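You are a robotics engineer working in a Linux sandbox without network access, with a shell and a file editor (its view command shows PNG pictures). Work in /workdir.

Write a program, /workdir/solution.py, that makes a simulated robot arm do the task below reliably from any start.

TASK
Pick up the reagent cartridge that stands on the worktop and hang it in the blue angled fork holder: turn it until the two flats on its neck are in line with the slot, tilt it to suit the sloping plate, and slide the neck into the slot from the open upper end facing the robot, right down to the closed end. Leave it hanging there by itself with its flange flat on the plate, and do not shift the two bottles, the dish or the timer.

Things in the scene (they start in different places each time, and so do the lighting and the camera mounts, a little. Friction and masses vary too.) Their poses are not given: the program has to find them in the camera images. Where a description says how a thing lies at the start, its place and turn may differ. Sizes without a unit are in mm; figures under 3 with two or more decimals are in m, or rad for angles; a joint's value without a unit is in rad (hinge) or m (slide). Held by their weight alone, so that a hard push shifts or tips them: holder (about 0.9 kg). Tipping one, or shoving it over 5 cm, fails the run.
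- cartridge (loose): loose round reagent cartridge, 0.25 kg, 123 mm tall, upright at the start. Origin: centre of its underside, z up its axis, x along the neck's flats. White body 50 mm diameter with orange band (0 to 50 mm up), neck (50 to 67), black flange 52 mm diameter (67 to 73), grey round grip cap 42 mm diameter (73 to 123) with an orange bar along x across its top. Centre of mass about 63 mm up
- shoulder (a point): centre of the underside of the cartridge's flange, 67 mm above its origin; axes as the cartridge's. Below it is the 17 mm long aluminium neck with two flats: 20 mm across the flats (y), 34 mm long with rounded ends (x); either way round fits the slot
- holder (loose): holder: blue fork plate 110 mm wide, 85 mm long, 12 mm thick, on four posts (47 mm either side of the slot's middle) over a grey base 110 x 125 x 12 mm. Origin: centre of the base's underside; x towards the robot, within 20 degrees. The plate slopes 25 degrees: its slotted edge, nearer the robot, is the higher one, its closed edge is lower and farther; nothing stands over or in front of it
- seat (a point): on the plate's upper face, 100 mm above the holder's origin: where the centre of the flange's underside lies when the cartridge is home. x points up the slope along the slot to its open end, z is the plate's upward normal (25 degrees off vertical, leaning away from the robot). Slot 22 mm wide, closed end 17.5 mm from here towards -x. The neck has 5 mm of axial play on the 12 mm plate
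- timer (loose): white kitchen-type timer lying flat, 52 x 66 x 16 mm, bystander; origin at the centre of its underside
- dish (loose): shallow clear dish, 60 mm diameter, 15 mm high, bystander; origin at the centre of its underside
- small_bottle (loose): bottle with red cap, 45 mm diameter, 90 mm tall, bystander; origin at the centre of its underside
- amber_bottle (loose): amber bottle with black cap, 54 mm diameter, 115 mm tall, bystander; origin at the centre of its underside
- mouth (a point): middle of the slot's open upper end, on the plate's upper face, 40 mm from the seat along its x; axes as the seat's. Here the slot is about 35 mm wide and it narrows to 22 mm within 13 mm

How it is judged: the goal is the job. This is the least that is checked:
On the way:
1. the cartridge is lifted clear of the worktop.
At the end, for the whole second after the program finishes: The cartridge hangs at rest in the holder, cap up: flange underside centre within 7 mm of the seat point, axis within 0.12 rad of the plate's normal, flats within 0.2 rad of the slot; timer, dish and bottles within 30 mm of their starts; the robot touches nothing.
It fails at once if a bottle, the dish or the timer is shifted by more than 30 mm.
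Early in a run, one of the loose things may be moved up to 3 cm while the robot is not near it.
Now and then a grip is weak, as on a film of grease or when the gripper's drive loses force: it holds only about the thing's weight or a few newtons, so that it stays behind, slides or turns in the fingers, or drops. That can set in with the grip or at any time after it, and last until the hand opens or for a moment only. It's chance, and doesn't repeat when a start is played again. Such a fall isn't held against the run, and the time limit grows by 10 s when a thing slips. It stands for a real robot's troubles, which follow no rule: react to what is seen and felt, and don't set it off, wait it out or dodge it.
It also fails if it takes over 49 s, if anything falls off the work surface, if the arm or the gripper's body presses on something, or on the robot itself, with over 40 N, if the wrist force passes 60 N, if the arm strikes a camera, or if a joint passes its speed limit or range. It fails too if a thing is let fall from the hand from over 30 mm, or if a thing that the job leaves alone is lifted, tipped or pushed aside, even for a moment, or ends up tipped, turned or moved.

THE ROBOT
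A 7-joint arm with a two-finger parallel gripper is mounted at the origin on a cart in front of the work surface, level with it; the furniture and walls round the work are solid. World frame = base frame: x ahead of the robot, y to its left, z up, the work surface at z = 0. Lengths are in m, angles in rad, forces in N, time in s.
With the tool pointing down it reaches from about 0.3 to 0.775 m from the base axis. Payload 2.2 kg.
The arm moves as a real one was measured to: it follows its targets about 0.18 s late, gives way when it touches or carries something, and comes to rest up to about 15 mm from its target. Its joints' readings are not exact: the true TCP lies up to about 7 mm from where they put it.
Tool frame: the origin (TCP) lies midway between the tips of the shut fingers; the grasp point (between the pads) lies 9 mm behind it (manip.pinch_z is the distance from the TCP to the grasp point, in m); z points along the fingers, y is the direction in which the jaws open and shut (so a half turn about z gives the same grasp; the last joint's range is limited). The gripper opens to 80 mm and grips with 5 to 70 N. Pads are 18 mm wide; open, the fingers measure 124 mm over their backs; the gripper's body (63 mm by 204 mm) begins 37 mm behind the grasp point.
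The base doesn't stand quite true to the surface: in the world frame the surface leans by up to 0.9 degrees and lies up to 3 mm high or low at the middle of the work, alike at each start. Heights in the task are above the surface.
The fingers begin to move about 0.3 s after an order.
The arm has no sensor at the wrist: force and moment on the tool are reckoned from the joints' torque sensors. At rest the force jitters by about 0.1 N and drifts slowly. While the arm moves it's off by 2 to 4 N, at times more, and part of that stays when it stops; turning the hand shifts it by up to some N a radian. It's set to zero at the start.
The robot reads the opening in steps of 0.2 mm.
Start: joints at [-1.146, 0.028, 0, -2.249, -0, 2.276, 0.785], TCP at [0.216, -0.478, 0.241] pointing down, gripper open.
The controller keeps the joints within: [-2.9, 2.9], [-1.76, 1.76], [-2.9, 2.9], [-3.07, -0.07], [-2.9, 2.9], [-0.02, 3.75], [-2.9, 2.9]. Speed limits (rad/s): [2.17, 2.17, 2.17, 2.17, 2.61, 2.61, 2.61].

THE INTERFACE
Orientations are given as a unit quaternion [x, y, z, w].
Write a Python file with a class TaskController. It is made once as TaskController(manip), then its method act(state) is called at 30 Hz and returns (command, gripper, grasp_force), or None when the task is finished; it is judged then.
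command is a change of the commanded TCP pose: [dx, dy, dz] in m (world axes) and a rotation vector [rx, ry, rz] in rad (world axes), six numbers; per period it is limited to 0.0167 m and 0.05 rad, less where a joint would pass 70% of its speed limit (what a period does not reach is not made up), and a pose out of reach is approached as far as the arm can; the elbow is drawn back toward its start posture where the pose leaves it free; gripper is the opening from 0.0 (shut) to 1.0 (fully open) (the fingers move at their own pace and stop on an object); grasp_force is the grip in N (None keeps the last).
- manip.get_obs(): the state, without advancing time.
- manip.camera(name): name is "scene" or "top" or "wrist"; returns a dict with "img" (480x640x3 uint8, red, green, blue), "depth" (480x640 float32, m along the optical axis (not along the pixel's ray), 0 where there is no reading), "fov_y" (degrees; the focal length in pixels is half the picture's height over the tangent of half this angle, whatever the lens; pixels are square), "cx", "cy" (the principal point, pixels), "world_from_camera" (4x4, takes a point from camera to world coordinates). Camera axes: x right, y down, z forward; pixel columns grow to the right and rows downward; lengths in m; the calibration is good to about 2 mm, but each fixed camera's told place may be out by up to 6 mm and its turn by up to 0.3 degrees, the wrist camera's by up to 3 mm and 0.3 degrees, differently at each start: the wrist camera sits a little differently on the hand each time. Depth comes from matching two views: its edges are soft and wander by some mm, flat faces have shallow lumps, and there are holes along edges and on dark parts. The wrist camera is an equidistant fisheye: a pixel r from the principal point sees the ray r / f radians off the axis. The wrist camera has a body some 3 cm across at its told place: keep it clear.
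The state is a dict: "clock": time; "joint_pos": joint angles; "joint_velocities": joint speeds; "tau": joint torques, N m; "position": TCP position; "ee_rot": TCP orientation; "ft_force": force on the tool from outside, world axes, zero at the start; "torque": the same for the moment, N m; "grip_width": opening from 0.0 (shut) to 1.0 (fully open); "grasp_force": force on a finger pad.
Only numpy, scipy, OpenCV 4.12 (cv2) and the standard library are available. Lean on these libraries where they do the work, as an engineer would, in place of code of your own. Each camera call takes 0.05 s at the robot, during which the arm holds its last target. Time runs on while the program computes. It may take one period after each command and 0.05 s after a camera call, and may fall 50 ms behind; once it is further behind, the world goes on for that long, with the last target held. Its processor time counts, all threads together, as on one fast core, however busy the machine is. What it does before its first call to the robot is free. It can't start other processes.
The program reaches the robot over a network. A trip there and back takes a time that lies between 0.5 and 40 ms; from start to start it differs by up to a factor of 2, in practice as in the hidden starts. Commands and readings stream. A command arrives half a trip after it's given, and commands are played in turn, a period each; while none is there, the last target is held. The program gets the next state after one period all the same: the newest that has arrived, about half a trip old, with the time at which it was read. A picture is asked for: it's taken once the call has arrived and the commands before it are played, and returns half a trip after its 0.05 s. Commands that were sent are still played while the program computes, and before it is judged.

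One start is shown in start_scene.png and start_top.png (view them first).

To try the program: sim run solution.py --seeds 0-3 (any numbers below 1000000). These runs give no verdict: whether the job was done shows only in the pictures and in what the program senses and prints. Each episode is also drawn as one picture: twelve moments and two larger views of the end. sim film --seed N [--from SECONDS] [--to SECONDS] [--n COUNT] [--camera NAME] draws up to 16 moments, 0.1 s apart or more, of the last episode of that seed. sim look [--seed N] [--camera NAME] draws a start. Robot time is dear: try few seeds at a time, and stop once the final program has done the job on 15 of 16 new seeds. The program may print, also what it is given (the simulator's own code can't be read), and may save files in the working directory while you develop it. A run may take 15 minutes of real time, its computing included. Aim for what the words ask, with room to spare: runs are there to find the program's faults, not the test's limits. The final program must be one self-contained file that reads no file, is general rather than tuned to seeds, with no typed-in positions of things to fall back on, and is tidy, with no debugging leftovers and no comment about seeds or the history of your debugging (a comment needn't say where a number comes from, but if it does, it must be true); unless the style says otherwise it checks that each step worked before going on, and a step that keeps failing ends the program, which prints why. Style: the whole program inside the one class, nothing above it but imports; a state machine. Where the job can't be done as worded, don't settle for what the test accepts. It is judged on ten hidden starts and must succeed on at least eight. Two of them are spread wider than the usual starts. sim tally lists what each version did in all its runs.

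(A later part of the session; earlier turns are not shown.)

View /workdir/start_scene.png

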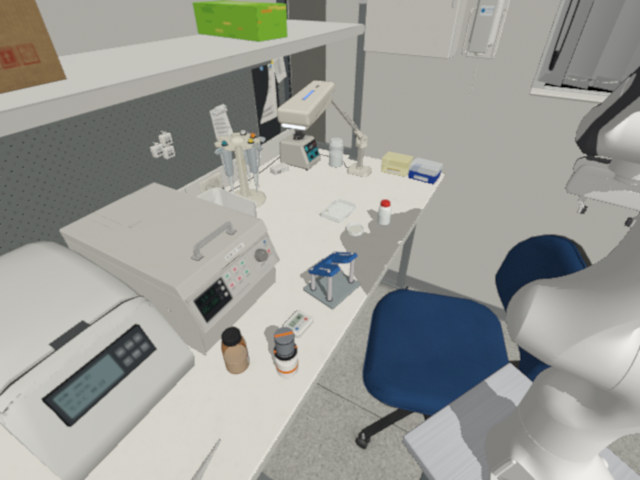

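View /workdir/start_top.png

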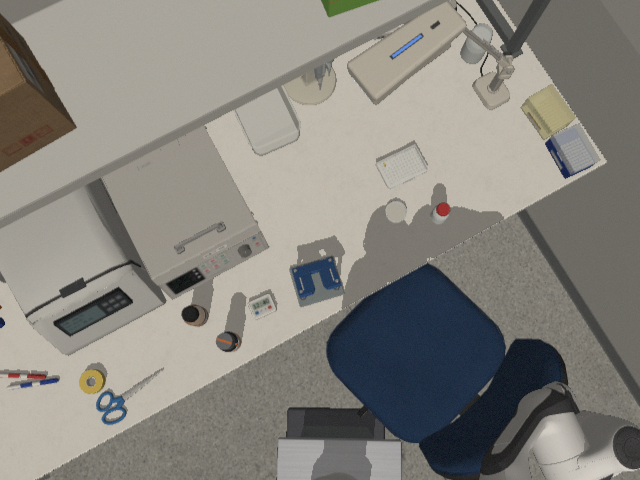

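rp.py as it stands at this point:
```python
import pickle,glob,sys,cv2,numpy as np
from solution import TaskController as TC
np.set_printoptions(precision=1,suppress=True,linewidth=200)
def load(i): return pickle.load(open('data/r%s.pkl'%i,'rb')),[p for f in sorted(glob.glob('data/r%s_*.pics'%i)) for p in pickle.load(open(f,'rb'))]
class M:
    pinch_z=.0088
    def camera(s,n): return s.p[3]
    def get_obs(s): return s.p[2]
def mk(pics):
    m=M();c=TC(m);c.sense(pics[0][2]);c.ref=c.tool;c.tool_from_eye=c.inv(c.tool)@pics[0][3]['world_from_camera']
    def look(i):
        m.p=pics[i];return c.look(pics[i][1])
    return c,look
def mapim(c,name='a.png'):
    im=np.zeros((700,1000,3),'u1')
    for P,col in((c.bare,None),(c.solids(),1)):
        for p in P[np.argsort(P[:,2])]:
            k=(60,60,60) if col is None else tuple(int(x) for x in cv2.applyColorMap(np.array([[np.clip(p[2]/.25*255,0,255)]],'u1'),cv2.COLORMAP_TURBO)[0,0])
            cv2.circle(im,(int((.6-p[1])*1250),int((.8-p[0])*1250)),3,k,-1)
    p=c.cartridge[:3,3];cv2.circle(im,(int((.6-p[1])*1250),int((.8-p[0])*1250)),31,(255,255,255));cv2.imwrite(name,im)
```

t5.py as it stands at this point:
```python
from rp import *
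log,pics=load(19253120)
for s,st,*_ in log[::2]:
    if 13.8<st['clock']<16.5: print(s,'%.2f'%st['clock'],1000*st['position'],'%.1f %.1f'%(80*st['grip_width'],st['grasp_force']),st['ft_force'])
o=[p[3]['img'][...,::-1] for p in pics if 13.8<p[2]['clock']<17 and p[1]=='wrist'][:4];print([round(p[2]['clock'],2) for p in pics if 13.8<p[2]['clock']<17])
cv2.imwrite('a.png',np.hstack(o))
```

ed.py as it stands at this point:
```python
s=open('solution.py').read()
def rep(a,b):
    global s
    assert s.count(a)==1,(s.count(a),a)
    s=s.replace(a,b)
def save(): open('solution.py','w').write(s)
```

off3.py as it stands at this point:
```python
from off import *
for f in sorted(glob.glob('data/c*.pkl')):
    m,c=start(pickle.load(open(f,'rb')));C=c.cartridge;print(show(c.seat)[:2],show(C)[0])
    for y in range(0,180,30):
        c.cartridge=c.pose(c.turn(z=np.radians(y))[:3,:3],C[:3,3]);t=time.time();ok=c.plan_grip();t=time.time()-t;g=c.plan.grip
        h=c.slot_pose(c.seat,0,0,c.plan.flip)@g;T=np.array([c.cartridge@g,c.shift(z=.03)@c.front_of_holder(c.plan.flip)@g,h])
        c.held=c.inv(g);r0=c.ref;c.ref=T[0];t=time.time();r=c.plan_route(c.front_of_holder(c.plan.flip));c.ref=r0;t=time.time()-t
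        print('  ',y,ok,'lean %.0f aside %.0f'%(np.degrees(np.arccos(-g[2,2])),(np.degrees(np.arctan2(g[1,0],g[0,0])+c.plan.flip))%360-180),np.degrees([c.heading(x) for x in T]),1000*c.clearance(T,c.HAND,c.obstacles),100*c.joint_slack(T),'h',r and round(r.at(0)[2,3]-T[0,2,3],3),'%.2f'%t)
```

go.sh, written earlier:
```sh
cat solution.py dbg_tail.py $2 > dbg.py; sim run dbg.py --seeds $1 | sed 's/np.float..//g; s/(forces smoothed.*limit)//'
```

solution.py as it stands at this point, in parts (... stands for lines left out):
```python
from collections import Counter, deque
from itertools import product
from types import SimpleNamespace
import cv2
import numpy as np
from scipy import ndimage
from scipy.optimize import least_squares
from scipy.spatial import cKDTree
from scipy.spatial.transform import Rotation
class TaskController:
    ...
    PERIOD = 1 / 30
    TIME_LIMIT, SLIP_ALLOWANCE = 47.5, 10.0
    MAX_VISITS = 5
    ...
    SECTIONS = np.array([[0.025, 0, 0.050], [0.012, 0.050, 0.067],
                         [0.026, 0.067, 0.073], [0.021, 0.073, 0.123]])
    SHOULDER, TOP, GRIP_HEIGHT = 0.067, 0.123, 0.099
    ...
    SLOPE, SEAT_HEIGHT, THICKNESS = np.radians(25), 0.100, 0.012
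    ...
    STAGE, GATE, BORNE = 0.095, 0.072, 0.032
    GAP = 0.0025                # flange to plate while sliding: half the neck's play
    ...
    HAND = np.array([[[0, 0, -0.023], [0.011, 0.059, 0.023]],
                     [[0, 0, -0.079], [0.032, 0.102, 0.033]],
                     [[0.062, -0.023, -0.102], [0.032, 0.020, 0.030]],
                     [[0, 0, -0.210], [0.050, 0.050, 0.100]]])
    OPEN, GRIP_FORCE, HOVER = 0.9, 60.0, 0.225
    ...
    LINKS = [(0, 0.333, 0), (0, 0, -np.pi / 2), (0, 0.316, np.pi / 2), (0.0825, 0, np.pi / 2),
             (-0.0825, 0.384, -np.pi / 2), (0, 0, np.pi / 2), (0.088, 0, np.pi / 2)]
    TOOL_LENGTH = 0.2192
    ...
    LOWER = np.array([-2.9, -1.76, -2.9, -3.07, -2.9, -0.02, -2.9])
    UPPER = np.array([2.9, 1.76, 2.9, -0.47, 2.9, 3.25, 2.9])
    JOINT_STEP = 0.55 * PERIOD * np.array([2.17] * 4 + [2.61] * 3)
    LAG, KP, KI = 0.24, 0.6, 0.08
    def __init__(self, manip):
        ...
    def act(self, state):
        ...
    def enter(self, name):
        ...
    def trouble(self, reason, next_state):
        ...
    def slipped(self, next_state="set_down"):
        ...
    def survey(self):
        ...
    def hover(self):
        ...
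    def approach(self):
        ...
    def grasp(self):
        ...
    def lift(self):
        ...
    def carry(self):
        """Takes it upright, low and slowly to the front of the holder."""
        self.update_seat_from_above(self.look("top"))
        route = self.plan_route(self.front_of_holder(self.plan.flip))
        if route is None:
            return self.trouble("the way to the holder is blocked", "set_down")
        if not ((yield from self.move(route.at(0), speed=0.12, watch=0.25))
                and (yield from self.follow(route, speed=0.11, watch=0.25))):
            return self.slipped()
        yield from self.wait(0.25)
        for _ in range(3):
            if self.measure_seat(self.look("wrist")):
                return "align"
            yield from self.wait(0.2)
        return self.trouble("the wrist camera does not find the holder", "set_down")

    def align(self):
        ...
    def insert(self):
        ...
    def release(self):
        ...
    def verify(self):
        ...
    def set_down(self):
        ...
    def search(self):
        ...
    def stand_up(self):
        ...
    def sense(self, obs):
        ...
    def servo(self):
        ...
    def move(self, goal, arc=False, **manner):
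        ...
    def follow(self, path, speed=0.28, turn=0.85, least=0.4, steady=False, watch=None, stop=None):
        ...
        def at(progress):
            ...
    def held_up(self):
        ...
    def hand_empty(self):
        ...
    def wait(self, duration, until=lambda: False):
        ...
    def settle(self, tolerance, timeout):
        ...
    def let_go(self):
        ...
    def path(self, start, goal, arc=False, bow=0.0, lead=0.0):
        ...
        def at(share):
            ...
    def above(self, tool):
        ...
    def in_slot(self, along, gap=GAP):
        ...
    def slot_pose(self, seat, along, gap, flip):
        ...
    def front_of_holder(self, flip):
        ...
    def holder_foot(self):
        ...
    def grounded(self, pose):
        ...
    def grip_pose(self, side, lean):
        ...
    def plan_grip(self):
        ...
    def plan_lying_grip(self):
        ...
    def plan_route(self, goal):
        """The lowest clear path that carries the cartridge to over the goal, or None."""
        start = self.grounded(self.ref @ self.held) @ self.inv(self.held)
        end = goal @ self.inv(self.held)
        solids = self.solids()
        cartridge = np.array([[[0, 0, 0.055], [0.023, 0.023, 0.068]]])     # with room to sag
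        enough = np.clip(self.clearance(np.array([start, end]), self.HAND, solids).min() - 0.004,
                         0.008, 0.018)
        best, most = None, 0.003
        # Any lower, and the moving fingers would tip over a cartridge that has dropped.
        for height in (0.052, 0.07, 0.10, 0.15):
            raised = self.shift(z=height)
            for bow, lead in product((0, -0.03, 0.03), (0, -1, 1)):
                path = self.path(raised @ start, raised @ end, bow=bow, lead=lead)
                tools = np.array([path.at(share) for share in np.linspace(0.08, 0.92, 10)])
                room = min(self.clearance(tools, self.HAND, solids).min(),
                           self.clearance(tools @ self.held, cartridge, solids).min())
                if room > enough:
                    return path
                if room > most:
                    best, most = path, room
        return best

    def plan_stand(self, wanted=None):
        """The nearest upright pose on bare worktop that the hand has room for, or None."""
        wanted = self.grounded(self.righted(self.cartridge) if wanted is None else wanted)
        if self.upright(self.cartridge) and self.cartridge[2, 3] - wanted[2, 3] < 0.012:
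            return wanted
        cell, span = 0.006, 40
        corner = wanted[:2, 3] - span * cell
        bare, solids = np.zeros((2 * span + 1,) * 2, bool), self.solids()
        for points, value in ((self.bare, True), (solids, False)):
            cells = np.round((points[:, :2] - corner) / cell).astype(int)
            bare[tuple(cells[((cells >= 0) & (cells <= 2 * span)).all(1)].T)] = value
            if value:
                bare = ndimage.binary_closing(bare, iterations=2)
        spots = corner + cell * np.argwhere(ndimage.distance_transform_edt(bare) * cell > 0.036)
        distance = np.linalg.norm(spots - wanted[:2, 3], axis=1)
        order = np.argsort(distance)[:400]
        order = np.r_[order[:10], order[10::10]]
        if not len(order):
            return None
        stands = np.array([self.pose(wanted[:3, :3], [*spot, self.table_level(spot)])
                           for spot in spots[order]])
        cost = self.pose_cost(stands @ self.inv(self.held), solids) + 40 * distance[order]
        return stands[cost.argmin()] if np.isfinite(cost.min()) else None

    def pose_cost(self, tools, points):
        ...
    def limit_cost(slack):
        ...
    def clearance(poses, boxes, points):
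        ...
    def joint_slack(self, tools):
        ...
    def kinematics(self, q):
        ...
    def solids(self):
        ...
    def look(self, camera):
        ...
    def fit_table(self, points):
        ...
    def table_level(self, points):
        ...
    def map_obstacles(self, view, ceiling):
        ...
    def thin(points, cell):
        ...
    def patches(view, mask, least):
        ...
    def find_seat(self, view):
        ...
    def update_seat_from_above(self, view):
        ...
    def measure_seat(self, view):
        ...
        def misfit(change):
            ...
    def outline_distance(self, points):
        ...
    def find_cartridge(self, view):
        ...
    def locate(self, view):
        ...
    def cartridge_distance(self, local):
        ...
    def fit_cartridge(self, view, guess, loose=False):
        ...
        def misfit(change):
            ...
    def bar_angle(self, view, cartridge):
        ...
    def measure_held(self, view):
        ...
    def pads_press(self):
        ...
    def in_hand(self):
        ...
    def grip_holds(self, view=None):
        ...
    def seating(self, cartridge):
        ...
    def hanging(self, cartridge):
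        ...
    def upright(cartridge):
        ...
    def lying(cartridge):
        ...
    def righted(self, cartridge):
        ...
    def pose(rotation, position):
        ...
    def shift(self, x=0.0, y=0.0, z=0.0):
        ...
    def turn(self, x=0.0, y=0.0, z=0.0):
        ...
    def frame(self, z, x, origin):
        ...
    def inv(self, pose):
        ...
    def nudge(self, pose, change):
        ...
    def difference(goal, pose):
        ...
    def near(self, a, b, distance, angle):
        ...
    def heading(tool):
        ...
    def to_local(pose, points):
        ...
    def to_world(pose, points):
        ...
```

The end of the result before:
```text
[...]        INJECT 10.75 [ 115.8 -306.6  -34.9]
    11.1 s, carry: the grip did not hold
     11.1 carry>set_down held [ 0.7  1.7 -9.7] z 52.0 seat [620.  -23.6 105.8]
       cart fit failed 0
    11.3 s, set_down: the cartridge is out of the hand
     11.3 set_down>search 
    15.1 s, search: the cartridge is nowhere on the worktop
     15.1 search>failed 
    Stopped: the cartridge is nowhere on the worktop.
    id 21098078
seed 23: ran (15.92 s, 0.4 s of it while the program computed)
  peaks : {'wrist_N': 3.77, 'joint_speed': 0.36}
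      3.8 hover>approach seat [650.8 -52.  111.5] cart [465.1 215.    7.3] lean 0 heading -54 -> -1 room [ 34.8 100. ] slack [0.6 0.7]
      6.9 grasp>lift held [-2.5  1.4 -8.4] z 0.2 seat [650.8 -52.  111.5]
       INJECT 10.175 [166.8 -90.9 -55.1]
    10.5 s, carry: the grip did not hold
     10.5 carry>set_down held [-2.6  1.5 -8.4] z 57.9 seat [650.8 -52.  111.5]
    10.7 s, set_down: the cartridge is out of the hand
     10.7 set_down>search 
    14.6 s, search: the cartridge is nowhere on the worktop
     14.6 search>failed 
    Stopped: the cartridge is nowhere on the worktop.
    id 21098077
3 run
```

```bash
cd /workdir; sim film --seed 22 --from 10.9 --to 12.4 --n 16 --camera wrist; sim film --seed 21 --from 10.7 --to 12.2 --n 16 --camera wrist; cat > t5.py <<'E'
from rp import *
log,pics=load(21098078)
for s,st,*_ in log:
    if 10.6<st['clock']<11.7: print(s,'%.2f'%st['clock'],1000*st['position'],'%.1f %.1f'%(80*st['grip_width'],st['grasp_force']),st['ft_force'])
E
python3 t5.py
```

View /workdir/pics/part_7_22.png

View /workdir/pics/part_8_21.png

```text
picture: /workdir/pics/part_7_22.png
picture: /workdir/pics/part_8_21.png
carry 10.61 [470.1 286.7 145.4] 41.0 59.8 [ 1.7  2.2 -1.6]
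carry 10.72 [472.8 272.4 145.4] 41.0 59.8 [ 3.8 -0.6 -1.5]
carry 10.75 [473.5 268.2 145.4] 41.0 59.8 [ 3.3 -0.2 -2.5]
carry 10.78 [474.2 264.5 145.5] 41.0 59.8 [ 3.6 -1.2 -0.9]
carry 10.82 [474.8 261.2 145.6] 41.0 59.8 [ 1.7 -0.4  0.1]
carry 10.85 [475.3 257.8 145.7] 41.0 59.8 [ 0.9 -0.5 -0.3]
carry 10.88 [475.9 254.3 145.8] 41.0 59.8 [ 2.9 -1.2 -2.2]
carry 10.92 [476.5 250.5 145.8] 41.0 59.8 [ 3.8  0.3 -2.8]
carry 10.95 [477.2 246.3 145.8] 41.0 59.8 [ 2.6  1.8 -1. ]
carry 11.05 [479.6 232.2 145.8] 41.0 59.8 [ 2.1  1.1 -2.1]
set_down 11.08 [480.4 227.7 145.8] 41.5 11.2 [2.4 1.8 0.1]
set_down 11.12 [481.2 223.6 146. ] 42.9 0.0 [ 1.6 -1.6  1.4]
set_down 11.15 [482.2 220.1 146.6] 43.9 0.0 [ 2.9 -0.2  0.8]
search 11.18 [483.1 217.2 147.4] 44.4 0.0 [ 2.2 -2.1  0.4]
search 11.35 [481.9 221.8 150.7] 44.9 0.0 [ 1.8 -0.6  1.1]
search 11.38 [481.1 223.7 150.9] 44.4 0.0 [ 2.8 -0.6  0.1]
search 11.42 [480.4 225.1 151. ] 42.7 0.0 [1.5 0.6 0.7]
search 11.45 [480.3 225.7 151.2] 40.0 0.0 [ 1.5  1.6 -0.2]
search 11.48 [480.5 225.6 151.7] 37.1 0.0 [3.  0.1 0.3]
search 11.52 [480.8 225.4 152.3] 33.9 0.0 [ 3.3 -0.7  0.5]
search 11.55 [481.1 225.2 152.9] 30.8 0.0 [ 2.9 -2.   0.9]
search 11.58 [481.5 225.  153.5] 27.6 0.0 [ 3.6 -1.7  0.3]
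search 11.62 [481.7 224.8 154. ] 24.2 0.0 [ 3.8 -2.   0.6]
search 11.65 [482.  224.7 154.5] 23.0 0.0 [ 3.3 -2.5  1.1]
search 11.68 [482.1 224.6 154.8] 24.7 0.0 [ 3.4 -2.3  0.6]
```

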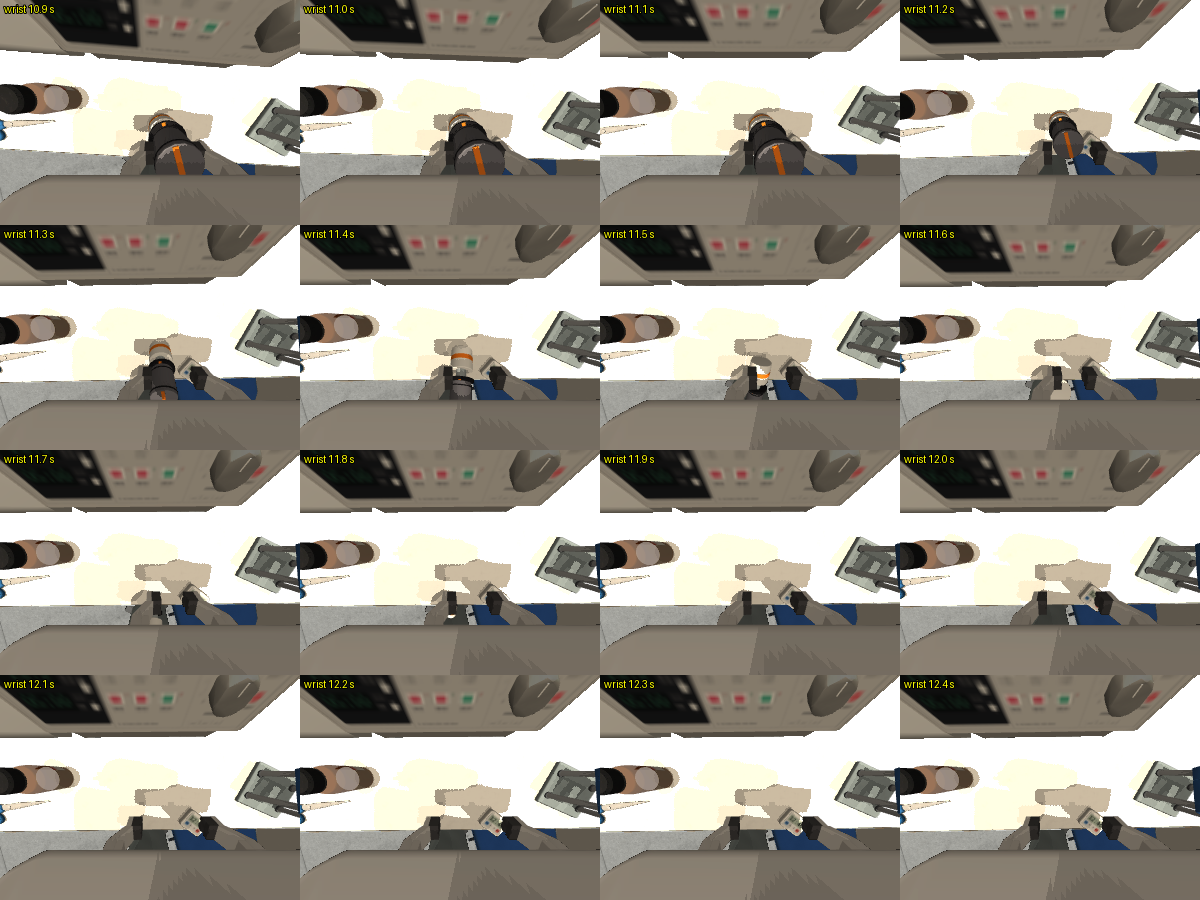

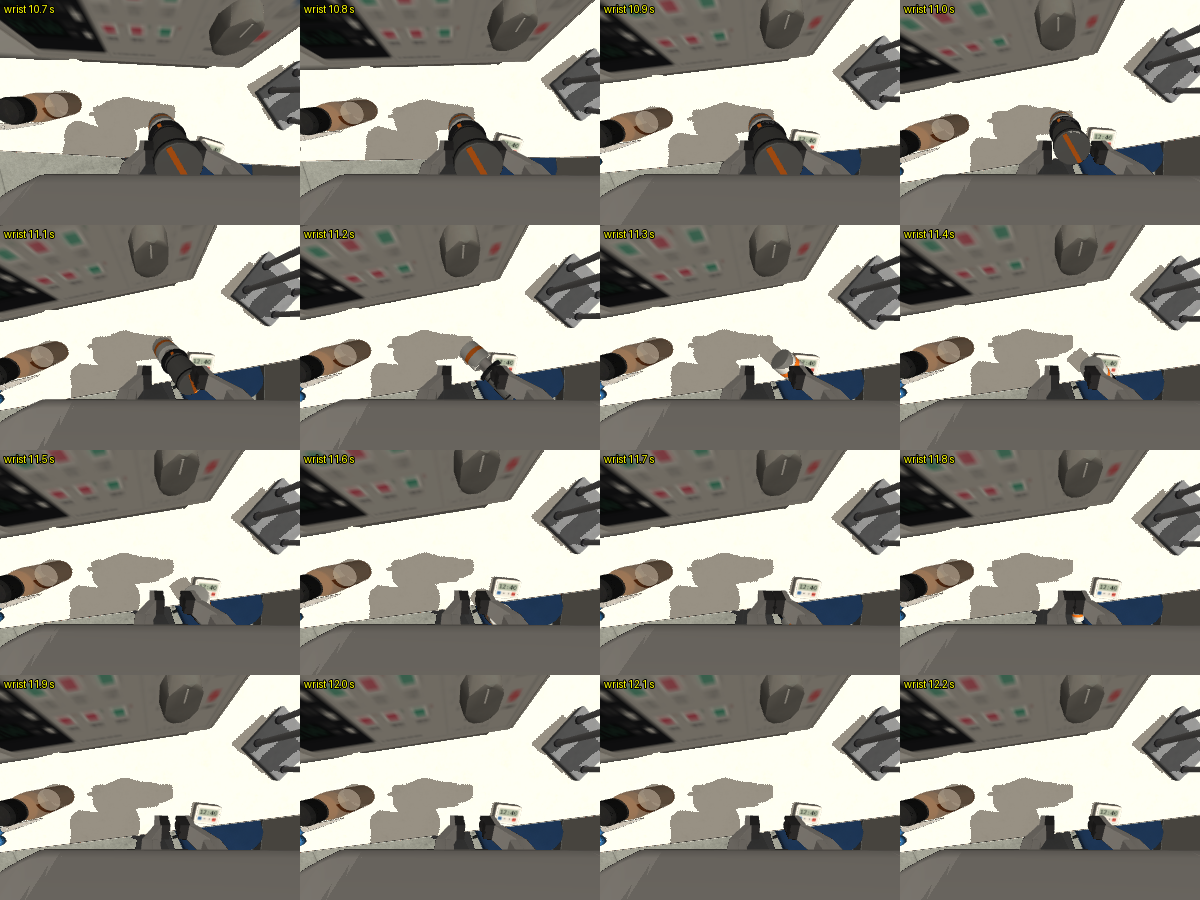

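```bash
cd /workdir; rm data/r*; cat > p11.py <<'E'
from ed import *
rep("        # Any lower, and the moving fingers would tip over a cartridge that has dropped.\n        for height in (0.052, 0.07, 0.10, 0.15):","        # Carried low, a cartridge that slides meets the worktop before it leaves the pads.\n        for height in (0.02, 0.038, 0.06, 0.10, 0.15):")
rep("[[[0, 0, 0.055], [0.023, 0.023, 0.068]]])     # with room to sag","[[[0, 0, self.TOP / 2], [0.025, 0.025, self.TOP / 2]]])")
rep('''                room = min(self.clearance(tools, self.HAND, solids).min(),
                           self.clearance(tools @ self.held, cartridge, solids).min())
''','''                room = min(self.clearance(tools, self.HAND, solids).min(),
                           self.clearance(tools @ self.held, cartridge, solids).min()
                           - 0.018 + enough)
''')
rep("np.linspace(0.08, 0.92, 10)","np.linspace(0.08, 1, 12)")
rep("speed=0.11, watch=0.25","speed=0.11, watch=0.2")
save()
E
python3 p11.py; sed -n '/def plan_route/,/return best/p' solution.py
```

```text
    def plan_route(self, goal):
        """The lowest clear path that carries the cartridge to over the goal, or None."""
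        start = self.grounded(self.ref @ self.held) @ self.inv(self.held)
        end = goal @ self.inv(self.held)
        solids = self.solids()
        cartridge = np.array([[[0, 0, self.TOP / 2], [0.025, 0.025, self.TOP / 2]]])
        enough = np.clip(self.clearance(np.array([start, end]), self.HAND, solids).min() - 0.004,
                         0.008, 0.018)
        best, most = None, 0.003
        # Carried low, a cartridge that slides meets the worktop before it leaves the pads.
        for height in (0.02, 0.038, 0.06, 0.10, 0.15):
            raised = self.shift(z=height)
            for bow, lead in product((0, -0.03, 0.03), (0, -1, 1)):
                path = self.path(raised @ start, raised @ end, bow=bow, lead=lead)
                tools = np.array([path.at(share) for share in np.linspace(0.08, 1, 12)])
                room = min(self.clearance(tools, self.HAND, solids).min(),
                           self.clearance(tools @ self.held, cartridge, solids).min()
                           - 0.018 + enough)
                if room > enough:
                    return path
                if room > most:
                    best, most = path, room
        return best
```

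```bash
cd /workdir; cat > p12.py <<'E'
from ed import *
a=s.index("        enough = np.clip(");b=s.index("    def plan_stand(")
rep(s[a:b],'''        hand_room = self.clearance(np.array([start, end]), self.HAND, solids).min()
        hand_room = np.clip(hand_room - 0.004, 0.008, 0.018)
        best, most = None, 0.3
        # Carried low, a cartridge that slides meets the worktop before it leaves the pads.
        for first, last in ((0.016, 0.034), (0.038, 0.038), (0.06, 0.06), (0.1, 0.1), (0.15, 0.15)):
            for bow, lead in product((0, -0.03, 0.03), (0, -1, 1)):
                path = self.path(self.shift(z=first) @ start, self.shift(z=last) @ end,
                                 bow=bow, lead=lead)
                tools = np.array([path.at(share) for share in np.linspace(0.08, 1, 12)])
                room = min(self.clearance(tools, self.HAND, solids).min() / hand_room,
                           self.clearance(tools @ self.held, cartridge, solids).min() / 0.018)
                if room > 1:
                    return path
                if room > most:
                    best, most = path, room
        return best

''')
save()
E
python3 p12.py; awk 'length>100{print FNR": "$0}' solution.py; OMP_NUM_THREADS=1 python3 off3.py | awk '/ h /{printf "%s(%s) ",$(NF-1),$NF} !/ h /{print ""}'; echo
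F="grep -v drawn\|approach>grasp\|lift>carry\|release>verify\|survey>\|printed"; bash go.sh 21-23 i_a.py | $F
```

```text

0.018(0.01) 0.018(0.02) 0.018(0.01) 0.018(0.01) 0.018(0.01) 0.018(0.01) 
0.06(0.11) 0.06(0.16) 0.06(0.17) 0.06(0.12) 0.06(0.15) 0.06(0.13) 
0.058(0.16) 0.058(0.16) 0.058(0.14) 0.058(0.14) 0.058(0.15) 0.058(0.14) 
0.017(0.05) 0.039(0.12) 0.039(0.14) 0.039(0.10) 0.039(0.10) 0.017(0.07) 
0.017(0.03) 0.017(0.04) 0.017(0.03) 0.017(0.04) 0.017(0.03) 0.017(0.04) 
0.06(0.17) 0.016(0.06) 0.06(0.19) 0.06(0.22) 0.038(0.17) 0.038(0.16) 
0.017(0.03) 0.039(0.12) 0.039(0.08) 0.017(0.04) 0.061(0.12) 0.061(0.16) 
0.039(0.08) 0.039(0.07) 0.039(0.07) 0.039(0.07) 0.039(0.10) 0.061(0.14) 
seed 21: ran (31.97 s, 0.63 s of it while the program computed)
  peaks : {'wrist_N': 2.68, 'joint_speed': 0.5}
      4.4 hover>approach seat [713.2  -4.  113.5] cart [431.3 336.    6.1] lean 11 heading 79 -> -45 room [24.5 78.2] slack [0.4 0.4]
      7.5 grasp>lift held [ 0.8  1.1 -8.2] z 0.3 seat [713.2  -4.  113.5]
       INJECT 10.7 [ 252.  -177.1 -139.1]
    11.1 s, carry: the grip did not hold
     11.1 carry>set_down held [ 0.8  1.1 -8.1] z 22.3 seat [713.2  -4.  113.5]
     13.0 set_down>search 
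     14.3 search>hover 
     15.7 hover>approach seat [713.2  -4.  113.5] cart [512.1 192.6   6. ] lean 11 heading 67 -> -2 room [40.4 93.2] slack [0.4 0.6]
     18.8 grasp>lift held [ 1.4  1.2 -9.3] z 0.5 seat [713.2  -4.  113.5]
     23.1 carry>align held [ 1.4  1.2 -9.2] z 39.8 seat [713.7 -14.7 109.4]
     25.6 align>insert seating [75.  -0.8  1.8] tilt 0.009 twist 0.015 seat [714.5 -19.5 106.6]
     28.8 insert>release seating [ 4.6 -0.1  0.8] tilt 0.004 twist 0.003 seat [714.5 -19.5 106.6]
     30.6 verify>done seating [ 0.9 -0.6  0.2] tilt 0.010 twist 0.012 seat [715.2 -21.3 104.6]
    Done: the cartridge hangs in the holder.
    id 21268927
seed 22: ran (36.9 s, 0.72 s of it while the program computed)
  peaks : {'wrist_N': 4.94, 'joint_speed': 0.46}
      4.4 hover>approach seat [620.  -23.6 105.8] cart [452.8 380.1   4.8] lean 11 heading 54 -> -9 room [ 11.4 100. ] slack [0.4 1.1]
      7.5 grasp>lift held [ 0.7  1.7 -8.9] z 0.7 seat [620.  -23.6 105.8]
       INJECT 10.7167 [  92.2 -324.4  -39.3]
    11.1 s, carry: the grip did not hold
     11.1 carry>set_down held [ 0.7  1.6 -8.9] z 37.3 seat [620.  -23.6 105.8]
    11.2 s, set_down: the cartridge is out of the hand
     11.2 set_down>search 
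     13.1 search>hover 
     14.1 hover>approach seat [620.  -23.6 105.8] cart [505.1 241.9   4.7] lean 11 heading 55 -> 20 room [ 28.9 100. ] slack [0.4 1.1]
     17.9 grasp>lift held [ 0.6  1.5 -7.9] z 0.5 seat [620.  -23.6 105.8]
       grip: w 40.7 F 60.0 [ -1.8   0.1   4.8 -10.   -2.9  -3. ]
    18.6 s, lift: the grip did not hold
     18.6 lift>set_down 
     20.5 set_down>grasp 
     23.0 grasp>lift held [ -0.9   1.6 -10.9] z 0.6 seat [620.  -23.6 105.8]
     28.0 carry>align held [ -0.9   1.6 -10.9] z 62.9 seat [626.5 -23.6 106. ]
     30.5 align>insert seating [74.9  0.2  2.7] tilt 0.005 twist 0.010 seat [627.1 -26.9 104.6]
     33.7 insert>release seating [ 5.2 -0.1  1. ] tilt 0.001 twist 0.001 seat [627.1 -26.9 104.6]
     35.4 verify>done seating [-0.5 -0.4  0.2] tilt 0.004 twist 0.018 seat [627.6 -29.4 103.8]
    Done: the cartridge hangs in the holder.
    id 21268430
seed 23: ran (28.71 s, 0.43 s of it while the program computed)
  peaks : {'wrist_N': 3.94, 'joint_speed': 0.55}
      3.7 hover>approach seat [649.7 -51.6 111.5] cart [465.1 214.6   7.3] lean 0 heading -53 -> -1 room [ 34.6 100. ] slack [0.6 0.7]
      6.8 grasp>lift held [-2.5  1.5 -9.2] z 0.3 seat [649.7 -51.6 111.5]
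       INJECT 10.0583 [ 143.4 -120.6  -61.6]
    10.4 s, carry: the grip did not hold
     10.4 carry>set_down held [-2.6  1.5 -9.1] z 41.9 seat [649.7 -51.6 111.5]
    10.6 s, set_down: the cartridge is out of the hand
     10.6 set_down>search 
     12.5 search>hover 
     13.8 hover>approach seat [649.7 -51.6 111.5] cart [551.5  56.1   7.6] lean 11 heading -52 -> -30 room [ 53.1 100. ] slack [0.5 1. ]
     16.9 grasp>lift held [-1.3  1.5 -7.5] z 0.6 seat [649.7 -51.6 111.5]
     19.7 carry>align held [-1.2  1.6 -7.4] z 42.8 seat [652.8 -51.4 109.4]
     22.3 align>insert seating [75.9 -2.   1.6] tilt 0.004 twist 0.007 seat [654.8 -56.9 108.1]
     25.5 insert>release seating [ 4.9 -1.   0.8] tilt 0.007 twist 0.000 seat [654.8 -56.9 108.1]
     27.3 verify>done seating [-0.3 -1.4  0.1] tilt 0.003 twist 0.004 seat [654.5 -59.1 107.2]
    Done: the cartridge hangs in the holder.
    id 21268394
3 run
```

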